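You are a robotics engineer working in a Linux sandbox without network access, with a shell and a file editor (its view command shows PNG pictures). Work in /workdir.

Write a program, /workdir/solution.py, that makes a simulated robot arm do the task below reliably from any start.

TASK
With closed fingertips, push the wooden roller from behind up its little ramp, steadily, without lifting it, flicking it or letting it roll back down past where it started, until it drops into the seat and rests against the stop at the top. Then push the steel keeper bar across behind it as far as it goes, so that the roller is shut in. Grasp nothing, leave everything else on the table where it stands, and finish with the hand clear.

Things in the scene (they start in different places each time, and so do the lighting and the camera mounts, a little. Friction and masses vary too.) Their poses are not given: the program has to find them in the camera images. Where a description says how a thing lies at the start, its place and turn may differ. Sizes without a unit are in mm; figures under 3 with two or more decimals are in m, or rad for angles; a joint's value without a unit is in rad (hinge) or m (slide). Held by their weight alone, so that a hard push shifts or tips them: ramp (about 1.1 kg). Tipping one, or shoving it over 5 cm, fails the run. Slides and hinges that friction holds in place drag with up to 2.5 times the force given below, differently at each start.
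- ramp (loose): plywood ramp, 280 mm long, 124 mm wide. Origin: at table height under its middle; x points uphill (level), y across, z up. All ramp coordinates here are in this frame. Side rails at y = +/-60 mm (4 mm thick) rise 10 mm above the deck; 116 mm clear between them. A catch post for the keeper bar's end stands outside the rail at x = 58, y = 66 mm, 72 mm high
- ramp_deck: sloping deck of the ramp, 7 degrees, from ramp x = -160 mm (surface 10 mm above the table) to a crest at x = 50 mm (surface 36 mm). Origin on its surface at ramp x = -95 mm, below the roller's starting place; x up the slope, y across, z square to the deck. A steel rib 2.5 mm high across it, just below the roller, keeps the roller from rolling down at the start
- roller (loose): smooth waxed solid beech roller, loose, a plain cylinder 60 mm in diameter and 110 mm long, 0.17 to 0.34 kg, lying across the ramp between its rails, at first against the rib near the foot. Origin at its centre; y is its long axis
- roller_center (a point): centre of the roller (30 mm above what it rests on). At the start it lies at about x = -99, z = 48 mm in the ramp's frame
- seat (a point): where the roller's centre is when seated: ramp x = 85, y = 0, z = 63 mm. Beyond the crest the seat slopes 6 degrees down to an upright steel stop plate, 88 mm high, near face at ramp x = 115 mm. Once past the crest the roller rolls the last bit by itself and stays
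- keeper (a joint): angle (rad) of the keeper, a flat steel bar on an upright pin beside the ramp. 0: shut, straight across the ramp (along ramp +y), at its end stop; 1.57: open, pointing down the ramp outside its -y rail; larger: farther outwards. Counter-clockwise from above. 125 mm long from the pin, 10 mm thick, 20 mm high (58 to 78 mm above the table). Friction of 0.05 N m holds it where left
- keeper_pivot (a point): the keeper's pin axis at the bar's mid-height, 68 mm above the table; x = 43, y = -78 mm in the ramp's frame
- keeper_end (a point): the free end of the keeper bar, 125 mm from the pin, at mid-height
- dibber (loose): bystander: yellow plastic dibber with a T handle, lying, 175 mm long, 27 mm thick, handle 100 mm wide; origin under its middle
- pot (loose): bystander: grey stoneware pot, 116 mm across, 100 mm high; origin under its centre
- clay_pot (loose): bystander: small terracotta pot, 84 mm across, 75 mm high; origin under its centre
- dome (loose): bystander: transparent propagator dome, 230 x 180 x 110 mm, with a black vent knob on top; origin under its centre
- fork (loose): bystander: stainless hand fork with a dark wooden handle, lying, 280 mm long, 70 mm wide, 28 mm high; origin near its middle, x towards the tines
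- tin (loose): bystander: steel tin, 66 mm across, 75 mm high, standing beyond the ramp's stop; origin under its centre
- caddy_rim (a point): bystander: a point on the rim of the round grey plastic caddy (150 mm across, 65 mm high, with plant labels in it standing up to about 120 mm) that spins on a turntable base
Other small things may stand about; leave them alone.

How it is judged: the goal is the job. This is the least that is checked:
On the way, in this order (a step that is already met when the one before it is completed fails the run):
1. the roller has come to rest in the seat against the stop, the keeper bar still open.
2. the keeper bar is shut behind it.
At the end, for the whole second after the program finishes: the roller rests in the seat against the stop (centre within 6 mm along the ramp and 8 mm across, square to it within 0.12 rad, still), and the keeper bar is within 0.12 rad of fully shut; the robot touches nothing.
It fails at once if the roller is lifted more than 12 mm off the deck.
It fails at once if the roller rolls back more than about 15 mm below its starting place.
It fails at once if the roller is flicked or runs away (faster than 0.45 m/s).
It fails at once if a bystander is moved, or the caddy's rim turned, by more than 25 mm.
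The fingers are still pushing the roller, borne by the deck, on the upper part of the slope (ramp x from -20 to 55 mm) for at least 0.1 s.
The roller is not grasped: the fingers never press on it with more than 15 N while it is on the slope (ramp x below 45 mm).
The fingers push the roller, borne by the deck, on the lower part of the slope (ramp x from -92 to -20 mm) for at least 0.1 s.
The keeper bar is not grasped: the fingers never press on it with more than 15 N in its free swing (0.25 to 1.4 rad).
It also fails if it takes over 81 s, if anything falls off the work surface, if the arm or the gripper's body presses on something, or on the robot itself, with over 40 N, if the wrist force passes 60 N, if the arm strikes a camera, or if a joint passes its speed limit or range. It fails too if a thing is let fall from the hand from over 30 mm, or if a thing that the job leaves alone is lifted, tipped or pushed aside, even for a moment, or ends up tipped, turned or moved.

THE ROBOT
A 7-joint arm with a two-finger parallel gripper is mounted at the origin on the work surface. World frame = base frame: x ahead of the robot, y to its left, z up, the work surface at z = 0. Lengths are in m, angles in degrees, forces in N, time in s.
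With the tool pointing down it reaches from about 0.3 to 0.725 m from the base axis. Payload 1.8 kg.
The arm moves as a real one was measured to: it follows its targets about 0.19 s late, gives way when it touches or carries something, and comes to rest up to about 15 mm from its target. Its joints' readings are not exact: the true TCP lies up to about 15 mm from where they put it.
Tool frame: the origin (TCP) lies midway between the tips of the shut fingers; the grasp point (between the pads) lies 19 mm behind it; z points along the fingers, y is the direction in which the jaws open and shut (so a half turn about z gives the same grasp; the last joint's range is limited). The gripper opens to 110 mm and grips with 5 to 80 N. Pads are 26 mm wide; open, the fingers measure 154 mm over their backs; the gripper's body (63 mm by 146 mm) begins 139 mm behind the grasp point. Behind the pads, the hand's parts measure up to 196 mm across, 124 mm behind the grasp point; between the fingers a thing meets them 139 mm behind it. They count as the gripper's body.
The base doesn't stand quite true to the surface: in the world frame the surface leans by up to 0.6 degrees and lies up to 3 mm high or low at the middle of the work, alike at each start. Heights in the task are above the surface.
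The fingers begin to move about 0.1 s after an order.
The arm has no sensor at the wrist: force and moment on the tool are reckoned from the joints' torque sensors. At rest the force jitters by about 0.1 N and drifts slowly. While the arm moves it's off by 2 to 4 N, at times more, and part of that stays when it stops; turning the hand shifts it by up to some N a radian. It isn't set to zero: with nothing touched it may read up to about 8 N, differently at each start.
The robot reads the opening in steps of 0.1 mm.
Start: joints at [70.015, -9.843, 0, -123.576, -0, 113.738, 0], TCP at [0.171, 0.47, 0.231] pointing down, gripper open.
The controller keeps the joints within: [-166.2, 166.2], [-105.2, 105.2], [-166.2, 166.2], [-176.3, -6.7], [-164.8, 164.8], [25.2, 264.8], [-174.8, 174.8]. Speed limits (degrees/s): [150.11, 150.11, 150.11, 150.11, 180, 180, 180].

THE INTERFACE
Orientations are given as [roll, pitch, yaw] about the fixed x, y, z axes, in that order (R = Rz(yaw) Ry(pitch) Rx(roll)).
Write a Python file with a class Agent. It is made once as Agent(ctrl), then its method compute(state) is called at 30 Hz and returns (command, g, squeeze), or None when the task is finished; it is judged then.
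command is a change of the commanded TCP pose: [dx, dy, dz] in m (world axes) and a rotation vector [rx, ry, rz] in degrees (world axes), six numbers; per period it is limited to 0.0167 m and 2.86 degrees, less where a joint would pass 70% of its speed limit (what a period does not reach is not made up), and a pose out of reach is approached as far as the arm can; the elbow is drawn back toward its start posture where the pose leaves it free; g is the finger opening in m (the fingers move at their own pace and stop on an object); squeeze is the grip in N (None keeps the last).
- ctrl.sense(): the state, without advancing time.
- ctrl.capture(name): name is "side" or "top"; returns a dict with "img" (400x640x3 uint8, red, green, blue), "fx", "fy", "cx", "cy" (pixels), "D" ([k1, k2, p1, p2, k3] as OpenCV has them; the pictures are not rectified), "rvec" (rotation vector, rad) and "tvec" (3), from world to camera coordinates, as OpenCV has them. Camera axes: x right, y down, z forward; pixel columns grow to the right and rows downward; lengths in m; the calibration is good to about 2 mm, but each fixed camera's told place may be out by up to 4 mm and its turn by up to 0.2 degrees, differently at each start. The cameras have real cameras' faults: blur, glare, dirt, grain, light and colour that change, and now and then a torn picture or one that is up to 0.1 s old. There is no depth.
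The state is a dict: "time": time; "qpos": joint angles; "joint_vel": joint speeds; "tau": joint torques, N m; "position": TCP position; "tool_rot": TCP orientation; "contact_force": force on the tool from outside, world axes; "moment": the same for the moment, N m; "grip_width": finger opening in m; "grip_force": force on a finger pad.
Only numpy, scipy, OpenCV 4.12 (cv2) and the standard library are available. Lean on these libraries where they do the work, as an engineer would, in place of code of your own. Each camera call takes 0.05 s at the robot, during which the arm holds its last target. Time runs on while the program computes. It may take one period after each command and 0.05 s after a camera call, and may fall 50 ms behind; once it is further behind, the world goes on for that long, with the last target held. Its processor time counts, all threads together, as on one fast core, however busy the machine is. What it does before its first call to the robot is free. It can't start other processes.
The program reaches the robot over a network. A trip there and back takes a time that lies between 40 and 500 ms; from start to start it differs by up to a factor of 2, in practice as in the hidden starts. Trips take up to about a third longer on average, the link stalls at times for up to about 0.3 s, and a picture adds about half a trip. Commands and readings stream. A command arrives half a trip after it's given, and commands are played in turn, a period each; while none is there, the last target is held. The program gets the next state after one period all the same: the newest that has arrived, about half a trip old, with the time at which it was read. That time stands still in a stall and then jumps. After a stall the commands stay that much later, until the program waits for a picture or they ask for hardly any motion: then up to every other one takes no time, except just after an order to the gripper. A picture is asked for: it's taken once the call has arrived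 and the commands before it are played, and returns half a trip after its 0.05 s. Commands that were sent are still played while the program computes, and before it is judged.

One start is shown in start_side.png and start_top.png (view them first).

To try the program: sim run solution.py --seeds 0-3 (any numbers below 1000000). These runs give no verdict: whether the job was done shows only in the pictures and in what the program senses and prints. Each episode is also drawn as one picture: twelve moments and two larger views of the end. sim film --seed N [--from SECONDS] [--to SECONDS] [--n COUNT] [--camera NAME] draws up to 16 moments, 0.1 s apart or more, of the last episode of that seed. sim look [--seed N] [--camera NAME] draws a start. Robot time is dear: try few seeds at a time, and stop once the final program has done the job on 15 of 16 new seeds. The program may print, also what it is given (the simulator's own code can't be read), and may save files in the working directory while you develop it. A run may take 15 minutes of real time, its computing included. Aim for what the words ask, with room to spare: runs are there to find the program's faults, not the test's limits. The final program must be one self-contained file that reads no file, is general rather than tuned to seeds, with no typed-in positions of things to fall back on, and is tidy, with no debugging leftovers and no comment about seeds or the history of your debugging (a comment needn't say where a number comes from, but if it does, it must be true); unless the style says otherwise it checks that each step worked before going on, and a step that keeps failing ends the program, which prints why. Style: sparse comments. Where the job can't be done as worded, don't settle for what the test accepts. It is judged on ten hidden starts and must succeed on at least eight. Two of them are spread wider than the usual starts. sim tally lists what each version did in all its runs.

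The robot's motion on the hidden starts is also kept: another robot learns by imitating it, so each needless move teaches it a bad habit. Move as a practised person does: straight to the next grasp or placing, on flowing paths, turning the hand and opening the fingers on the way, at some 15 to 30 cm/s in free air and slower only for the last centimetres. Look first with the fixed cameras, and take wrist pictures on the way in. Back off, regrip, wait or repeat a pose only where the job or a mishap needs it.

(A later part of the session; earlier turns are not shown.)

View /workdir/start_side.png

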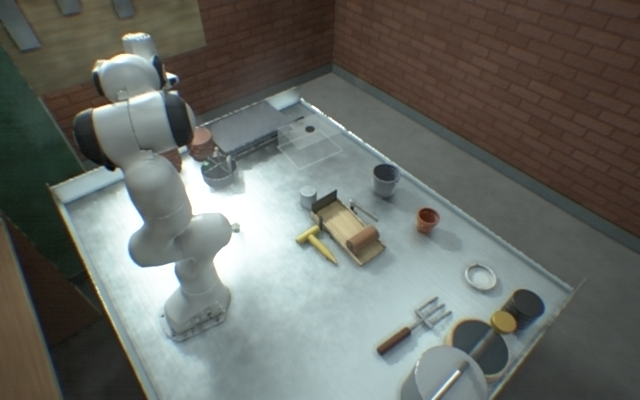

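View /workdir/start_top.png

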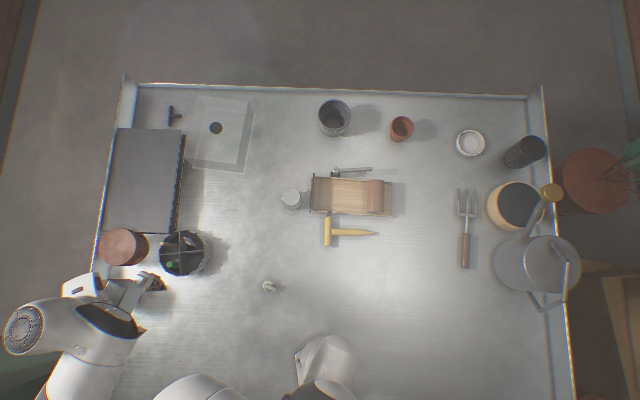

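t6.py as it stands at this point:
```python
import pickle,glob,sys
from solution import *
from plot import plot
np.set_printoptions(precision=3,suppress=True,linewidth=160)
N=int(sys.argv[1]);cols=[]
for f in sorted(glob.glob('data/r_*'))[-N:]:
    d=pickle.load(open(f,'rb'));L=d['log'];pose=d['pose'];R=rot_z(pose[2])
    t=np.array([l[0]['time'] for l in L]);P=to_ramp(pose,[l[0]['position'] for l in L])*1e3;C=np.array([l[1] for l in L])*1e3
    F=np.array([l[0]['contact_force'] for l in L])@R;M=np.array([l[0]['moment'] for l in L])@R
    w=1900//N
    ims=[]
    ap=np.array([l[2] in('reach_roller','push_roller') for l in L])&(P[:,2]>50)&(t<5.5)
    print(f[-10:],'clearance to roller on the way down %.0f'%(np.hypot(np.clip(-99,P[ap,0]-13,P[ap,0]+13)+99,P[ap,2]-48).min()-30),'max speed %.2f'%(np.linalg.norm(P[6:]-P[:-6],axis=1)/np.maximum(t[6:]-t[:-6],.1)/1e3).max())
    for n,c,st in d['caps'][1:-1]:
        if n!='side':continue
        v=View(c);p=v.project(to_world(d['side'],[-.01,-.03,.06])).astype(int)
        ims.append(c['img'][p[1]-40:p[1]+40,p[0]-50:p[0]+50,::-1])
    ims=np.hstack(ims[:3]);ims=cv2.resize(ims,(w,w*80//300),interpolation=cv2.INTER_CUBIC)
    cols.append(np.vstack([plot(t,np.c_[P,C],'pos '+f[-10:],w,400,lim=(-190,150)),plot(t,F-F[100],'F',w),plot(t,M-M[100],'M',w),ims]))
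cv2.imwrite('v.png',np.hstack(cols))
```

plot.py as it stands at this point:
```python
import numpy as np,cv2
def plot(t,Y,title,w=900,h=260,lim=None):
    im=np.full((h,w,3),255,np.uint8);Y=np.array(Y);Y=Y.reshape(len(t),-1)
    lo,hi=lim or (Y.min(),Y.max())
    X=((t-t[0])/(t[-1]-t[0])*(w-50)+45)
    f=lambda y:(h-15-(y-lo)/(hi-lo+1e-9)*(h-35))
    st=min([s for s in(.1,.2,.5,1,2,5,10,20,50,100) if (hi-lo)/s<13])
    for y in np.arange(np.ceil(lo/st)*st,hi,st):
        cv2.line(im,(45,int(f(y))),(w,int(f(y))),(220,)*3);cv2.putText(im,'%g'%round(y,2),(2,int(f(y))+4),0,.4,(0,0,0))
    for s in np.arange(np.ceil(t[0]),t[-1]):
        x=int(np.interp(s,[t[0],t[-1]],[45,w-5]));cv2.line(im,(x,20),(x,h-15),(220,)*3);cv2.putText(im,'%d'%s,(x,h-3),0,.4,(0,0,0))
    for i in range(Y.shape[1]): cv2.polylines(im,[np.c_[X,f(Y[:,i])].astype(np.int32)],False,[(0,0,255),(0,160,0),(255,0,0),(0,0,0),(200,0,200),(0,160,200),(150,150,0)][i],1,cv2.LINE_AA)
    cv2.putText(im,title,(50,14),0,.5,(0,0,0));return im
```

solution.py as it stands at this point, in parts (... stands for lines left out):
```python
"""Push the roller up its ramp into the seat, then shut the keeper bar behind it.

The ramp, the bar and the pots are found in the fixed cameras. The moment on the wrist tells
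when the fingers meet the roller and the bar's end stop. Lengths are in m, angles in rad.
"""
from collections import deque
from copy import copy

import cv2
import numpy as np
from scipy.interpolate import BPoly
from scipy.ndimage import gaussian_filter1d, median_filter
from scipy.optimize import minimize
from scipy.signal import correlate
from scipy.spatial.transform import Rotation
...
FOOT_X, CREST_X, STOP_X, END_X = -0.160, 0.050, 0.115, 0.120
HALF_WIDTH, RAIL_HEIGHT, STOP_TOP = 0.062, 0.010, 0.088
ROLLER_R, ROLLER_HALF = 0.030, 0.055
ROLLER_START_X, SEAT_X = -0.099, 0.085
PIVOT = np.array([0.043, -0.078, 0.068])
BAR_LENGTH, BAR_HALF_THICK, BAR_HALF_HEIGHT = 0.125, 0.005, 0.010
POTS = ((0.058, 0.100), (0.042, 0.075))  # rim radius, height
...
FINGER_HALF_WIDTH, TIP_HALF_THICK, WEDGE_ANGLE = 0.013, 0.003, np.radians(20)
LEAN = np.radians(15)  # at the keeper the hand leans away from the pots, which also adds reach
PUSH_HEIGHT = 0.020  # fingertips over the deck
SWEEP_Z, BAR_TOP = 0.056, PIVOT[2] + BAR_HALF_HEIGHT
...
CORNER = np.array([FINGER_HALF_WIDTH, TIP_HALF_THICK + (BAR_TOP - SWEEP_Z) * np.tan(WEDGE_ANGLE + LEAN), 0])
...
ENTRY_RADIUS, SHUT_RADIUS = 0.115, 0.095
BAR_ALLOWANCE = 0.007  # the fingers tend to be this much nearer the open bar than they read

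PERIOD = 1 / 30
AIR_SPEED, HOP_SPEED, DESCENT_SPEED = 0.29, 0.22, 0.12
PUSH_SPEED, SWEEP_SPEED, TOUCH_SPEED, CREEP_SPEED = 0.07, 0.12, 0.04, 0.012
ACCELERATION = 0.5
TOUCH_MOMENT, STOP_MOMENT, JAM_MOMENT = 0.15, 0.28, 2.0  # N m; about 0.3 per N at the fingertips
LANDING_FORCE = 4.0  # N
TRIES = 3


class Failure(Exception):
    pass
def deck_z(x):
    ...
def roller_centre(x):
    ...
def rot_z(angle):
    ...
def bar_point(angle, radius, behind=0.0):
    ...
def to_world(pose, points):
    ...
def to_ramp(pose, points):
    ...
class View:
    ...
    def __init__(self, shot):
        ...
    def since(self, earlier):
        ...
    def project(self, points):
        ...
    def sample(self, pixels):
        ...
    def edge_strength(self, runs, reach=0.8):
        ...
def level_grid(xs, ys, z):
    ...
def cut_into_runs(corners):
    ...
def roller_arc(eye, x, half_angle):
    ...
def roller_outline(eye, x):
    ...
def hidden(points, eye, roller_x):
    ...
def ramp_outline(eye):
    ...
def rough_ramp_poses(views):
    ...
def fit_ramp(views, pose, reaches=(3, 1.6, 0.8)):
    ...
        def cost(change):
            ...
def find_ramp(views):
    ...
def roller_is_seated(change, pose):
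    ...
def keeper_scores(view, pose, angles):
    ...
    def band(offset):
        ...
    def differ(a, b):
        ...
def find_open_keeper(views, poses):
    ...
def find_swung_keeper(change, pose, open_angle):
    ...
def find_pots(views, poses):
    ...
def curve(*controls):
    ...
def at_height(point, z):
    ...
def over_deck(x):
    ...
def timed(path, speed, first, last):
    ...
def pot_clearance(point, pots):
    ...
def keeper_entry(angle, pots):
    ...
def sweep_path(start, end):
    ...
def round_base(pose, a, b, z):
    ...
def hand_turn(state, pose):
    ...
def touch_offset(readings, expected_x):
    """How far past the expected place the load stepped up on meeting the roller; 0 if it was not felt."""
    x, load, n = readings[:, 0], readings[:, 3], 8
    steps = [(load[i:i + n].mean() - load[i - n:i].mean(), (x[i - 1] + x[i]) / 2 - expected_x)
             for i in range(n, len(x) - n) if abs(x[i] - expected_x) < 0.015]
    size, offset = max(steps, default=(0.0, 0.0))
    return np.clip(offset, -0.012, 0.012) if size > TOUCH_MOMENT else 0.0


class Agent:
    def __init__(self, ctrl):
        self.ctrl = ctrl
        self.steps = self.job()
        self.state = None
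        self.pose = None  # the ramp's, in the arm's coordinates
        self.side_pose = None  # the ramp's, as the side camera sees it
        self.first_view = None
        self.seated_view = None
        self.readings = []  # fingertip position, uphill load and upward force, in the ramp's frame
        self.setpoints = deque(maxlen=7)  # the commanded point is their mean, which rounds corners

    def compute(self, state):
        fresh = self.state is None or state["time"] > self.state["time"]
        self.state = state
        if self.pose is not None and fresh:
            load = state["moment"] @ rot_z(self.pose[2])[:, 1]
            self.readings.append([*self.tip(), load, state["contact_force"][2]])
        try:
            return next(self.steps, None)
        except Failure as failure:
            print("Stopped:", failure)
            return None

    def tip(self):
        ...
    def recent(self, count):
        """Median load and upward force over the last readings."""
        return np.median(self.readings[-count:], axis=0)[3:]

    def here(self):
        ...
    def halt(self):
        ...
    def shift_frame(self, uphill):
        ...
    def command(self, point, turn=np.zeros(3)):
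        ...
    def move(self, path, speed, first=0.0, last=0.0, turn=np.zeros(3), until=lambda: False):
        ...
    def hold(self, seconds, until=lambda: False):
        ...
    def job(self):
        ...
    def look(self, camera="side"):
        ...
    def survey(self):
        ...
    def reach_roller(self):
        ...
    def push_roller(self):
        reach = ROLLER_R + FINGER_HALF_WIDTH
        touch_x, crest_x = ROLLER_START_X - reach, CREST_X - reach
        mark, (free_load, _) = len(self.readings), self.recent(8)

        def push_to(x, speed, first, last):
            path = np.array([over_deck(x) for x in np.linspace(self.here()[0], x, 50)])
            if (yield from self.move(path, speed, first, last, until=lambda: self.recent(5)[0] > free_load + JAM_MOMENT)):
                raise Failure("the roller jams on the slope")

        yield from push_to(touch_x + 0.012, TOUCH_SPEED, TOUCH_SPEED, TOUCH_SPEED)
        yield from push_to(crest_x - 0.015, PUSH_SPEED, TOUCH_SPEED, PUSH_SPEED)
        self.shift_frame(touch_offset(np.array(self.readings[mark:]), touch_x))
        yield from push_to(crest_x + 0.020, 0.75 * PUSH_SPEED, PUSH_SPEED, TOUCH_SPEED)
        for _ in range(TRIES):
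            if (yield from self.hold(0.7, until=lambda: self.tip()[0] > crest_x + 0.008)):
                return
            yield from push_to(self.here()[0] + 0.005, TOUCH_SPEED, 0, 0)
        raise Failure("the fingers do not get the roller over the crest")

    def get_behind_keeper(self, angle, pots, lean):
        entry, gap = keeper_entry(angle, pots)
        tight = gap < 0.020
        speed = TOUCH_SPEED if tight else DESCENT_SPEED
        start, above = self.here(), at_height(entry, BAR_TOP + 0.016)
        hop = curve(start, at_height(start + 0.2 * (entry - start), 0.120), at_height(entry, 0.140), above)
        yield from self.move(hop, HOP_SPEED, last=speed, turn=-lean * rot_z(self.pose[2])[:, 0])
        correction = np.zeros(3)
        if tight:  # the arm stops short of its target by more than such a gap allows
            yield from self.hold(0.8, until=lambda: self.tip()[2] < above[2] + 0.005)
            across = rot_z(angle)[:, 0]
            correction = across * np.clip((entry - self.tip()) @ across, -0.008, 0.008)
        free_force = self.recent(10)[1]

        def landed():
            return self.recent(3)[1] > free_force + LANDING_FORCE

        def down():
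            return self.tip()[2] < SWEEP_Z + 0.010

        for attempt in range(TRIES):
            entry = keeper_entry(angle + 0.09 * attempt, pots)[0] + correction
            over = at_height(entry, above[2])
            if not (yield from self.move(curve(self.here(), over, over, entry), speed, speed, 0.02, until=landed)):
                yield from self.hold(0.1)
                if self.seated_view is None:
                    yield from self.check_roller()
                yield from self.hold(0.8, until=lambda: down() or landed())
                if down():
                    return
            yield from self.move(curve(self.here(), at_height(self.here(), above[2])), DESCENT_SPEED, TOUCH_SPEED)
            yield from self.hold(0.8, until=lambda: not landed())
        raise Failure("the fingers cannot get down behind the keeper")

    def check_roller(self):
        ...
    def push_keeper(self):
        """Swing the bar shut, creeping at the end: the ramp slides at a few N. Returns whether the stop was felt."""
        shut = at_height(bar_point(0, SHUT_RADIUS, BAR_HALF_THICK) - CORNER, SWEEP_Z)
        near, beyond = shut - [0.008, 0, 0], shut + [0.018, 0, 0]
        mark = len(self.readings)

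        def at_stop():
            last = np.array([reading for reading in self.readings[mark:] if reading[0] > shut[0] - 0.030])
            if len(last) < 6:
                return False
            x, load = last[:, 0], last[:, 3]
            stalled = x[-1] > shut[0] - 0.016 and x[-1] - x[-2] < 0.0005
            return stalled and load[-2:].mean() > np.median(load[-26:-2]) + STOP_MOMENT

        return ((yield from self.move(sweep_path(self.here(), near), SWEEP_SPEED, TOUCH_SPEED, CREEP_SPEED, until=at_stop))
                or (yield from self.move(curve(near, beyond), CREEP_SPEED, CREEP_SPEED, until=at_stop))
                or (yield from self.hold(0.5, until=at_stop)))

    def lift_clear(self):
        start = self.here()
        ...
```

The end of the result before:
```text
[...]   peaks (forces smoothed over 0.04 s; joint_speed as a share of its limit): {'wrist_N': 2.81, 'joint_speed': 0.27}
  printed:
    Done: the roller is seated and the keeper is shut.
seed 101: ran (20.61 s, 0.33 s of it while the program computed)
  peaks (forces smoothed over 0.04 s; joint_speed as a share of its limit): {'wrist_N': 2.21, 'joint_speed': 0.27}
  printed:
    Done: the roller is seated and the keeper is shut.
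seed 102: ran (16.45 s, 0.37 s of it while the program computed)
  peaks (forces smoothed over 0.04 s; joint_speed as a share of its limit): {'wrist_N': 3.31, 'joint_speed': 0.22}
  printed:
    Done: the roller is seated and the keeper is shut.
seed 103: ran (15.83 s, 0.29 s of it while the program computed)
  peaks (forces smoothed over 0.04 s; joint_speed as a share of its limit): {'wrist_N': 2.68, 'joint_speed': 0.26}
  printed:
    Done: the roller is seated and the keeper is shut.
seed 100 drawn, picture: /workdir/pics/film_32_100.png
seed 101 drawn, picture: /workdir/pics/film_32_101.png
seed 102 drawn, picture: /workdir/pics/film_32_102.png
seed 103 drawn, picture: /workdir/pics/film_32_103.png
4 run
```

```bash
cd /workdir; sim film --seed 101 --from 7 --to 19 --n 16 --camera side
```

View /workdir/pics/film_32_101.png

```text
picture: /workdir/pics/part_0_101.png
```

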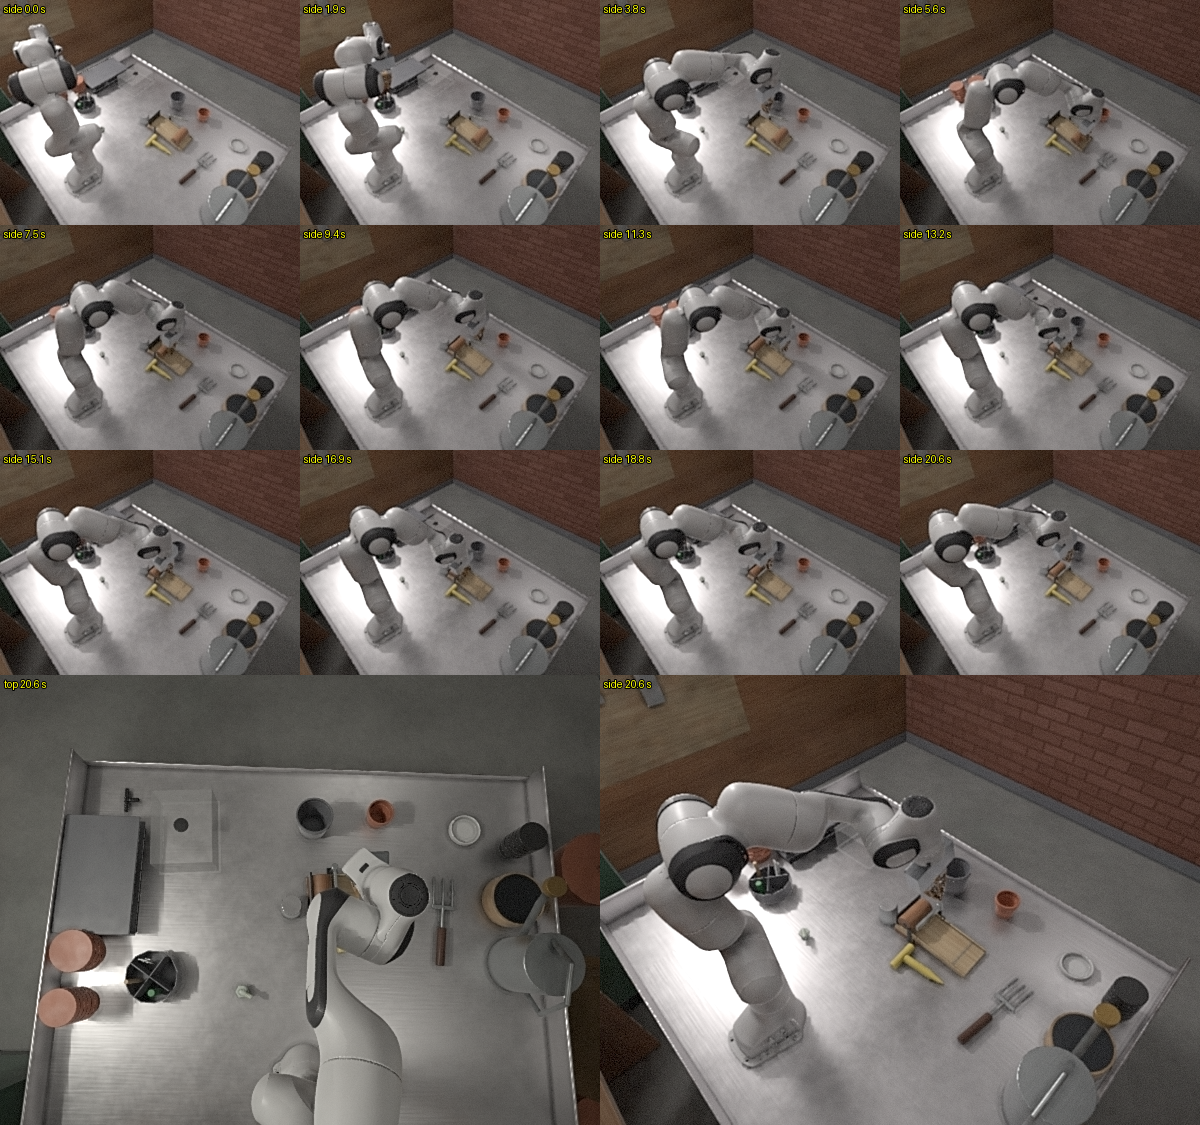

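```bash
cd /workdir; cat solution.py dev_tail.py > dev.py; cat >> dev.py <<'E'
    def get_behind_keeper(s,a,p,l):
        print('angle %.2f'%a); yield from _Base.get_behind_keeper(s,a,p,l)
E
sim run dev.py --seeds 101; python3 t6.py 1
```

View /workdir/v.png

```text
seed 101: ran (20.92 s, 0.28 s of it while the program computed)
  peaks (forces smoothed over 0.04 s; joint_speed as a share of its limit): {'wrist_N': 2.29, 'joint_speed': 0.27}
  printed:
    angle 1.90
    felt True at 16.5
    angle 0.14
    felt True at 29.2
    Done: the roller is seated and the keeper is shut.
    220204.pkl pose [ 0.526 -0.134  1.634] offset -5.2 pics 6 t 19.0
seed 101 drawn, picture: /workdir/pics/film_33_101.png
1 run
220204.pkl clearance to roller on the way down 31 max speed 0.31
```

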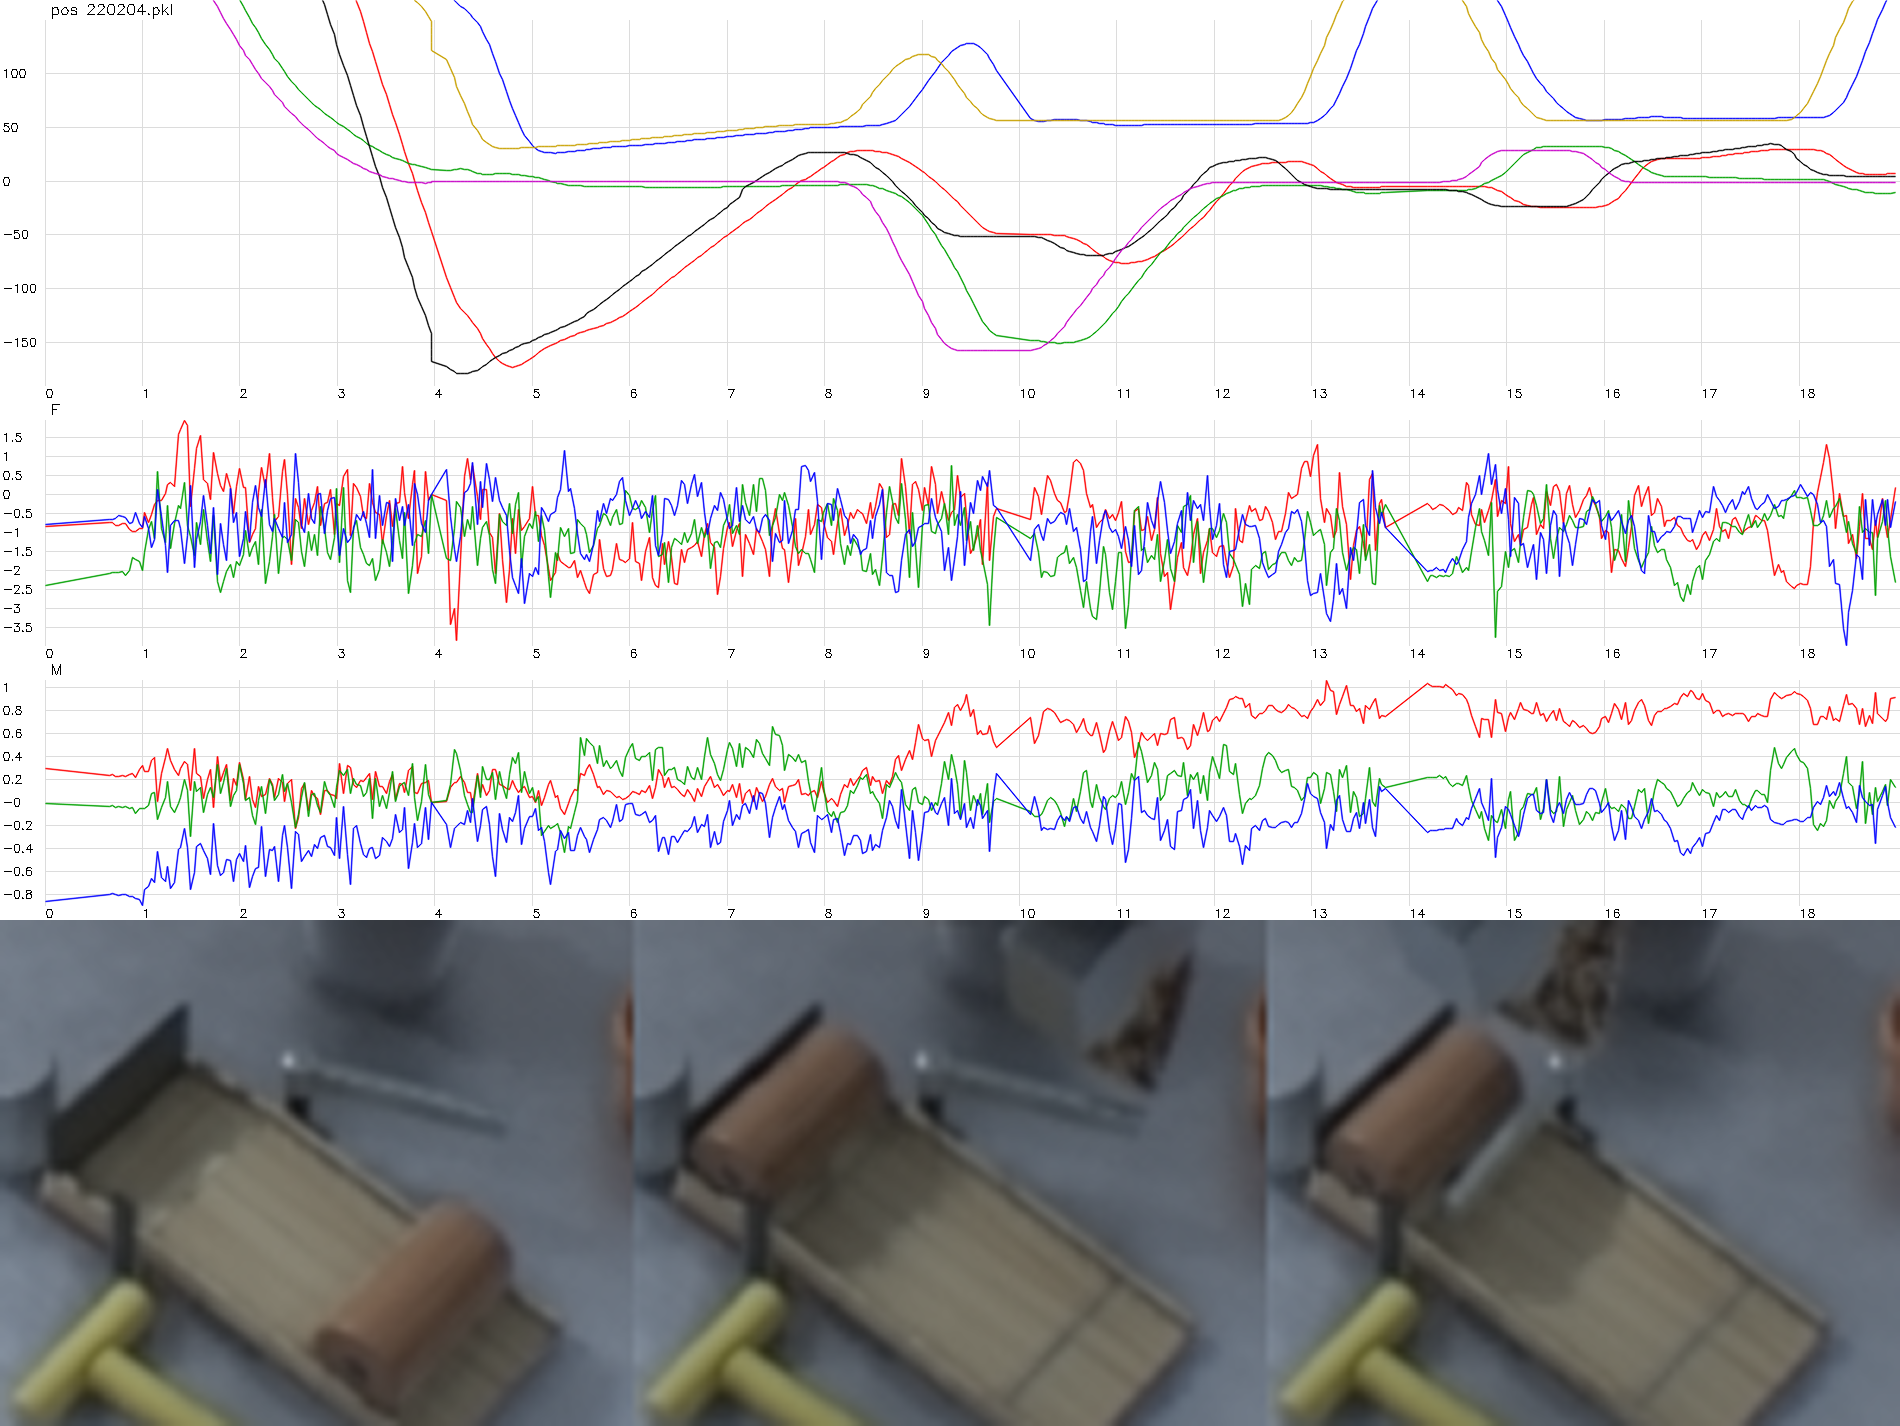

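```bash
cd /workdir; cat > t16.py <<'E'
import pickle,glob,sys,itertools
from solution import *
from plot import plot
T=[];res=[]
for f in sorted(glob.glob('data/r_*')):
    d=pickle.load(open(f,'rb'));pose=d['pose'];Rz=rot_z(pose[2]);L=d['log']
    L=[l for i,l in enumerate(L) if i==0 or l[0]['time']>L[i-1][0]['time']]
    P=to_ramp(pose,[l[0]['position'] for l in L]);M=(np.array([l[0]['moment'] for l in L])@Rz)[:,1]/.3;F=-(np.array([l[0]['contact_force'] for l in L])@Rz)[:,0]
    ph=[l[2] for l in L];t=np.array([l[0]['time'] for l in L])
    k=np.array([p in('push_keeper','lift_clear') for p in ph])&(P[:,0]>-.005)&(P[:,2]<.063)
    for key,g in itertools.groupby(range(len(k)),lambda i:k[i]):
        g=list(g)
        if not key or len(g)<15: continue
        st=lambda y,n:np.array([y[max(g[0],i-n+1):i+1].mean()-np.median(y[max(g[0],i-23-n):max(g[0]+1,i-n+1)]) for i in g])
        m,fo=st(M,3),st(F,3)
        T.append(plot(t[g],np.c_[m,fo,(m+fo)/2,(P[g,0]-.025)*100],f[-10:],380,260,lim=(-1.5,2.6)))
T+=[T[0]*0]*(-len(T)%5)
cv2.imwrite('v.png',np.vstack([np.hstack(T[i:i+5]) for i in range(0,len(T),5)]))
E
python3 t16.py
```

View /workdir/v.png

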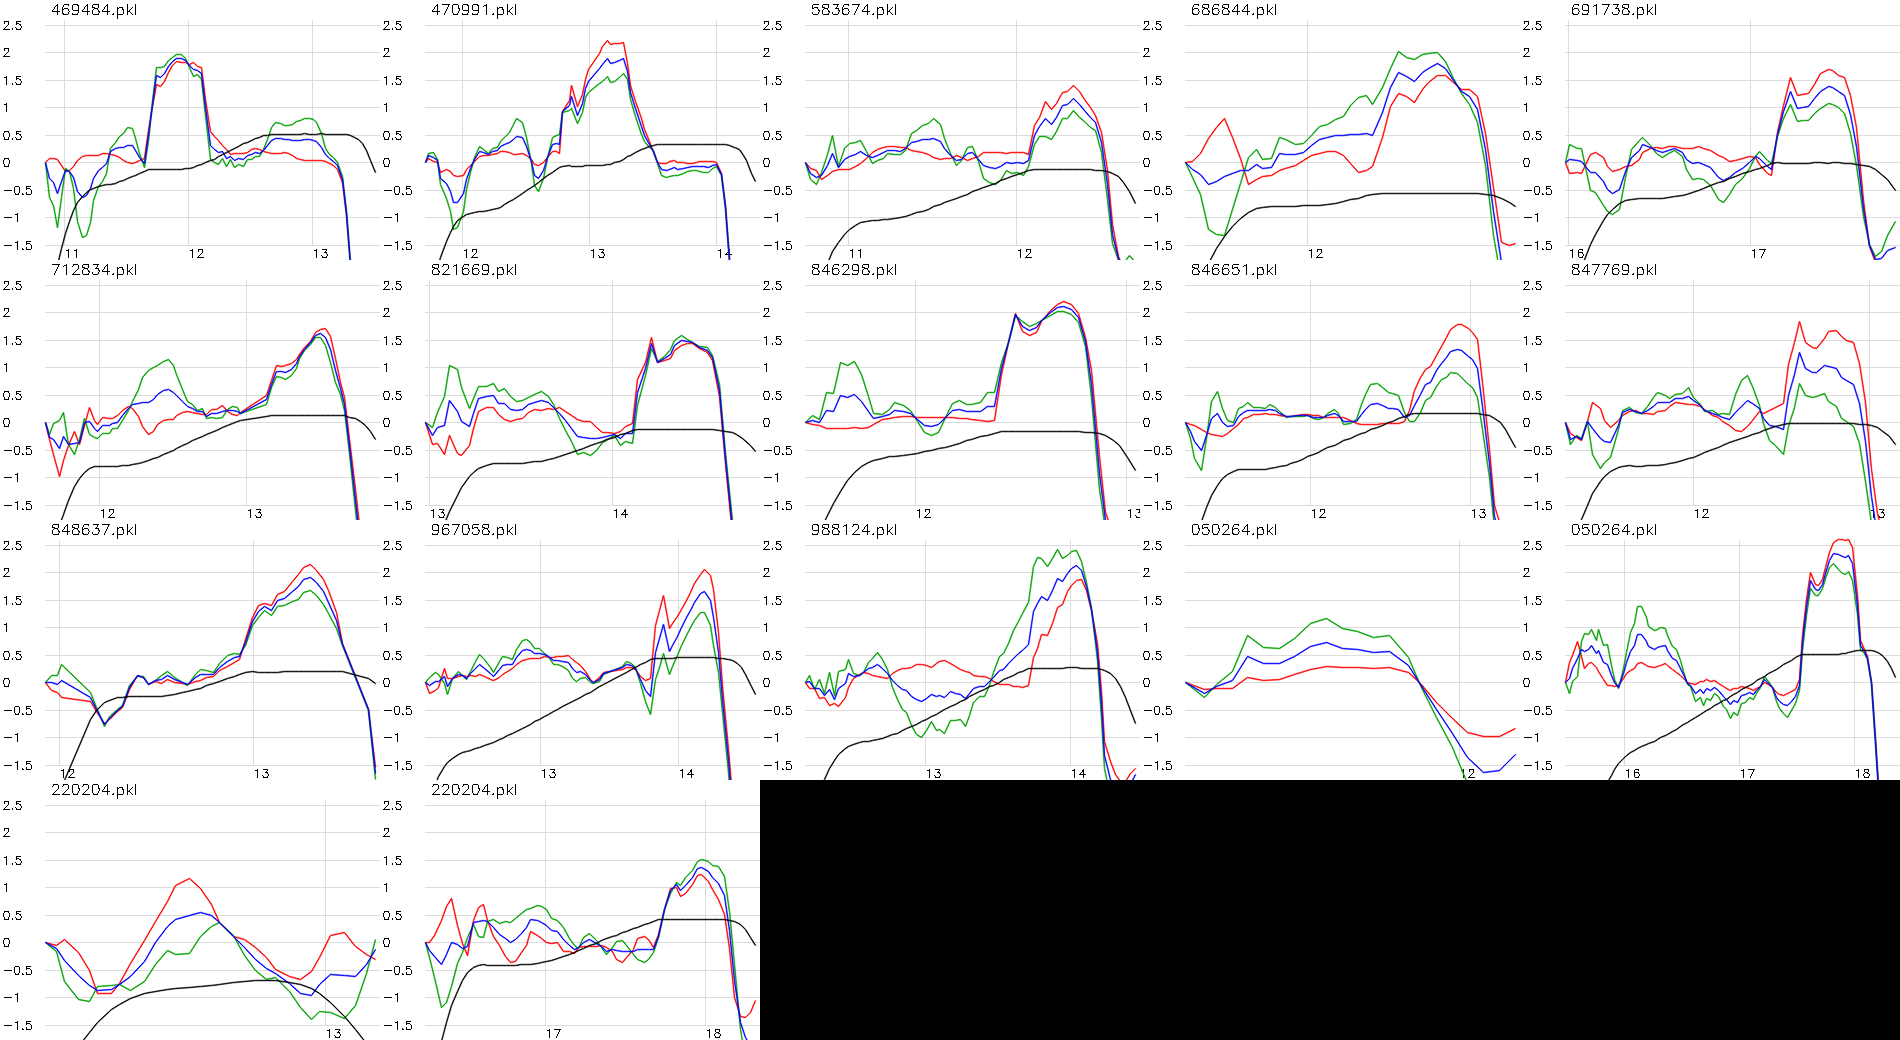

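```bash
cd /workdir; python3 - <<'E'
s=open('solution.py').read()
def rep(a,b):
    global s
    assert s.count(a)==1,a
    s=s.replace(a,b)
def span(a,b,new):
    global s
    i=s.index(a); j=s.index(b) if b else len(s)
    s=s[:i]+new+s[j:]
span("TOUCH_MOMENT, STOP_MOMENT","TRIES = 3","""LEVER = 0.3  # moment on the wrist per newton at the fingertips
TOUCH_FORCE, STOP_FORCE, LANDING_FORCE, JAM_FORCE = 0.5, 0.8, 4.0, 6.5  # N
""")
rep("TRIES = 3\n","""TRIES = 3

# Columns of a reading, in the ramp's frame. LOAD is the uphill push reckoned from the moment,
# which is mostly steadier than PUSH, the same from the force.
X, LOAD, PUSH, UP = range(4)
""")
rep("The moment on the wrist tells\nwhen the fingers meet","The load on the wrist tells\nwhen the fingers meet")
rep("readings[:, 0], readings[:, 3], 8","readings[:, X], readings[:, LOAD], 8")
rep("TOUCH_MOMENT","TOUCH_FORCE")
rep("class Agent:",'''def at_end_stop(readings, expected_x):
    """Whether moment and force have both just risen, with the hand brought to a stand."""
    readings = readings[readings[:, X] > expected_x - 0.030][-26:]
    if len(readings) < 8 or readings[-1, X] < expected_x - 0.014:
        return False
    change = readings[-3:].mean(0) - np.median(readings[:-3], axis=0)
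    rise = min(change[LOAD], (change[LOAD] + change[PUSH]) / 2)
    standing = readings[-1, X] - readings[-3, X] < 0.0003
    return rise > (STOP_FORCE if standing else 2 * STOP_FORCE)


class Agent:''')
rep("        self.readings = []  # fingertip position, uphill load and upward force, in the ramp's frame\n","        self.readings = []\n")
span('            load = state["moment"]',"        try:",'''            force, moment = np.array([state["contact_force"], state["moment"]]) @ rot_z(self.pose[2])
            self.readings.append([self.tip()[0], moment[1] / LEVER, -force[0], force[2]])
''')
rep('''        """Median load and upward force over the last readings."""
        return np.median(self.readings[-count:], axis=0)[3:]''','''        return np.median(self.readings[-count:], axis=0)''')
rep('''        mark, (free_load, _) = len(self.readings), self.recent(8)
''','''        mark, limit = len(self.readings), self.recent(8)[LOAD] + JAM_FORCE
''')
rep("self.recent(5)[0] > free_load + JAM_MOMENT","self.recent(5)[LOAD] > limit")
rep("self.recent(10)[1]","self.recent(10)[UP]");rep("self.recent(3)[1]","self.recent(3)[UP]")
rep("shut - [0.008, 0, 0]","shut - [0.007, 0, 0]")
span("        mark = len(self.readings)\n\n        def at_stop","        return ((yield",'''        mark = len(self.readings) - 1

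        def at_stop():
            return at_end_stop(np.array(self.readings[mark:]), shut[0])

''')
open('solution.py','w').write(s)
E
python3 - <<'E'
import pickle,glob,itertools
from solution import *
for f in sorted(glob.glob('data/r_*')):
    d=pickle.load(open(f,'rb'));pose=d['pose'];Rz=rot_z(pose[2]);L=d['log']
    L=[l for i,l in enumerate(L) if i==0 or l[0]['time']>L[i-1][0]['time']]
    P=to_ramp(pose,[l[0]['position'] for l in L]);M=(np.array([l[0]['moment'] for l in L])@Rz)[:,1]/.3;F=-(np.array([l[0]['contact_force'] for l in L])@Rz)[:,0]
    R=np.c_[P[:,0],M,F,F];t=np.array([l[0]['time'] for l in L])
    k=np.array([l[2] in('push_keeper','lift_clear') for l in L])&(P[:,2]<.063)
    for key,g in itertools.groupby(range(len(k)),lambda i:k[i]):
        g=list(g)
        if not key or len(g)<15: continue
        hit=[i for i in g if at_end_stop(R[g[0]:i+1],.025)]
        if hit:
            i=hit[0];j=i
            while P[i,0]-P[j-1,0]<.00025:j-=1
            print(f[-10:],'x %.1f (max %.1f) %.2f s after stall'%(P[i,0]*1e3,P[g,0].max()*1e3,t[i]-t[j]))
        else: print(f[-10:],'none, max x %.1f'%(P[g,0].max()*1e3))
E
sim run solution.py --seeds 101 | grep -v drawn;  sim run solution.py --seeds 200-203 | grep -v drawn
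```

```text
469484.pkl x 23.8 (max 30.2) 0.07 s after stall
470991.pkl x 24.4 (max 28.4) 0.05 s after stall
583674.pkl x 23.8 (max 23.8) 0.10 s after stall
686844.pkl x 19.4 (max 19.4) 0.07 s after stall
691738.pkl x 24.9 (max 25.0) 0.07 s after stall
712834.pkl x 26.2 (max 26.3) 0.07 s after stall
821669.pkl x 23.7 (max 23.8) 0.07 s after stall
846298.pkl x 23.4 (max 23.4) 0.03 s after stall
846651.pkl x 26.6 (max 26.7) 0.17 s after stall
847769.pkl x 24.8 (max 24.9) 0.07 s after stall
848637.pkl x 26.9 (max 27.0) 0.07 s after stall
967058.pkl x 29.5 (max 29.6) 0.07 s after stall
988124.pkl x 27.6 (max 27.7) 0.09 s after stall
050264.pkl none, max x 3.6
050264.pkl x 30.1 (max 31.0) 0.07 s after stall
220204.pkl none, max x 18.1
220204.pkl x 29.2 (max 29.2) 0.07 s after stall
seed 101: ran (16.51 s, 0.33 s of it while the program computed)
  peaks (forces smoothed over 0.04 s; joint_speed as a share of its limit): {'wrist_N': 2.88, 'joint_speed': 0.27}
  printed:
    Done: the roller is seated and the keeper is shut.
1 run
seed 200: ran (15.99 s, 0.23 s of it while the program computed)
  peaks (forces smoothed over 0.04 s; joint_speed as a share of its limit): {'wrist_N': 3.13, 'joint_speed': 0.22}
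  printed:
    Done: the roller is seated and the keeper is shut.
seed 201: ran (16.29 s, 0.24 s of it while the program computed)
  peaks (forces smoothed over 0.04 s; joint_speed as a share of its limit): {'wrist_N': 3.08, 'joint_speed': 0.25}
  printed:
    Done: the roller is seated and the keeper is shut.
seed 202: ran (15.93 s, 0.24 s of it while the program computed)
  peaks (forces smoothed over 0.04 s; joint_speed as a share of its limit): {'wrist_N': 3.13, 'joint_speed': 0.25}
  printed:
    Done: the roller is seated and the keeper is shut.
seed 203: ran (16.3 s, 0.23 s of it while the program computed)
  peaks (forces smoothed over 0.04 s; joint_speed as a share of its limit): {'wrist_N': 2.67, 'joint_speed': 0.21}
  printed:
    Done: the roller is seated and the keeper is shut.
4 run
```

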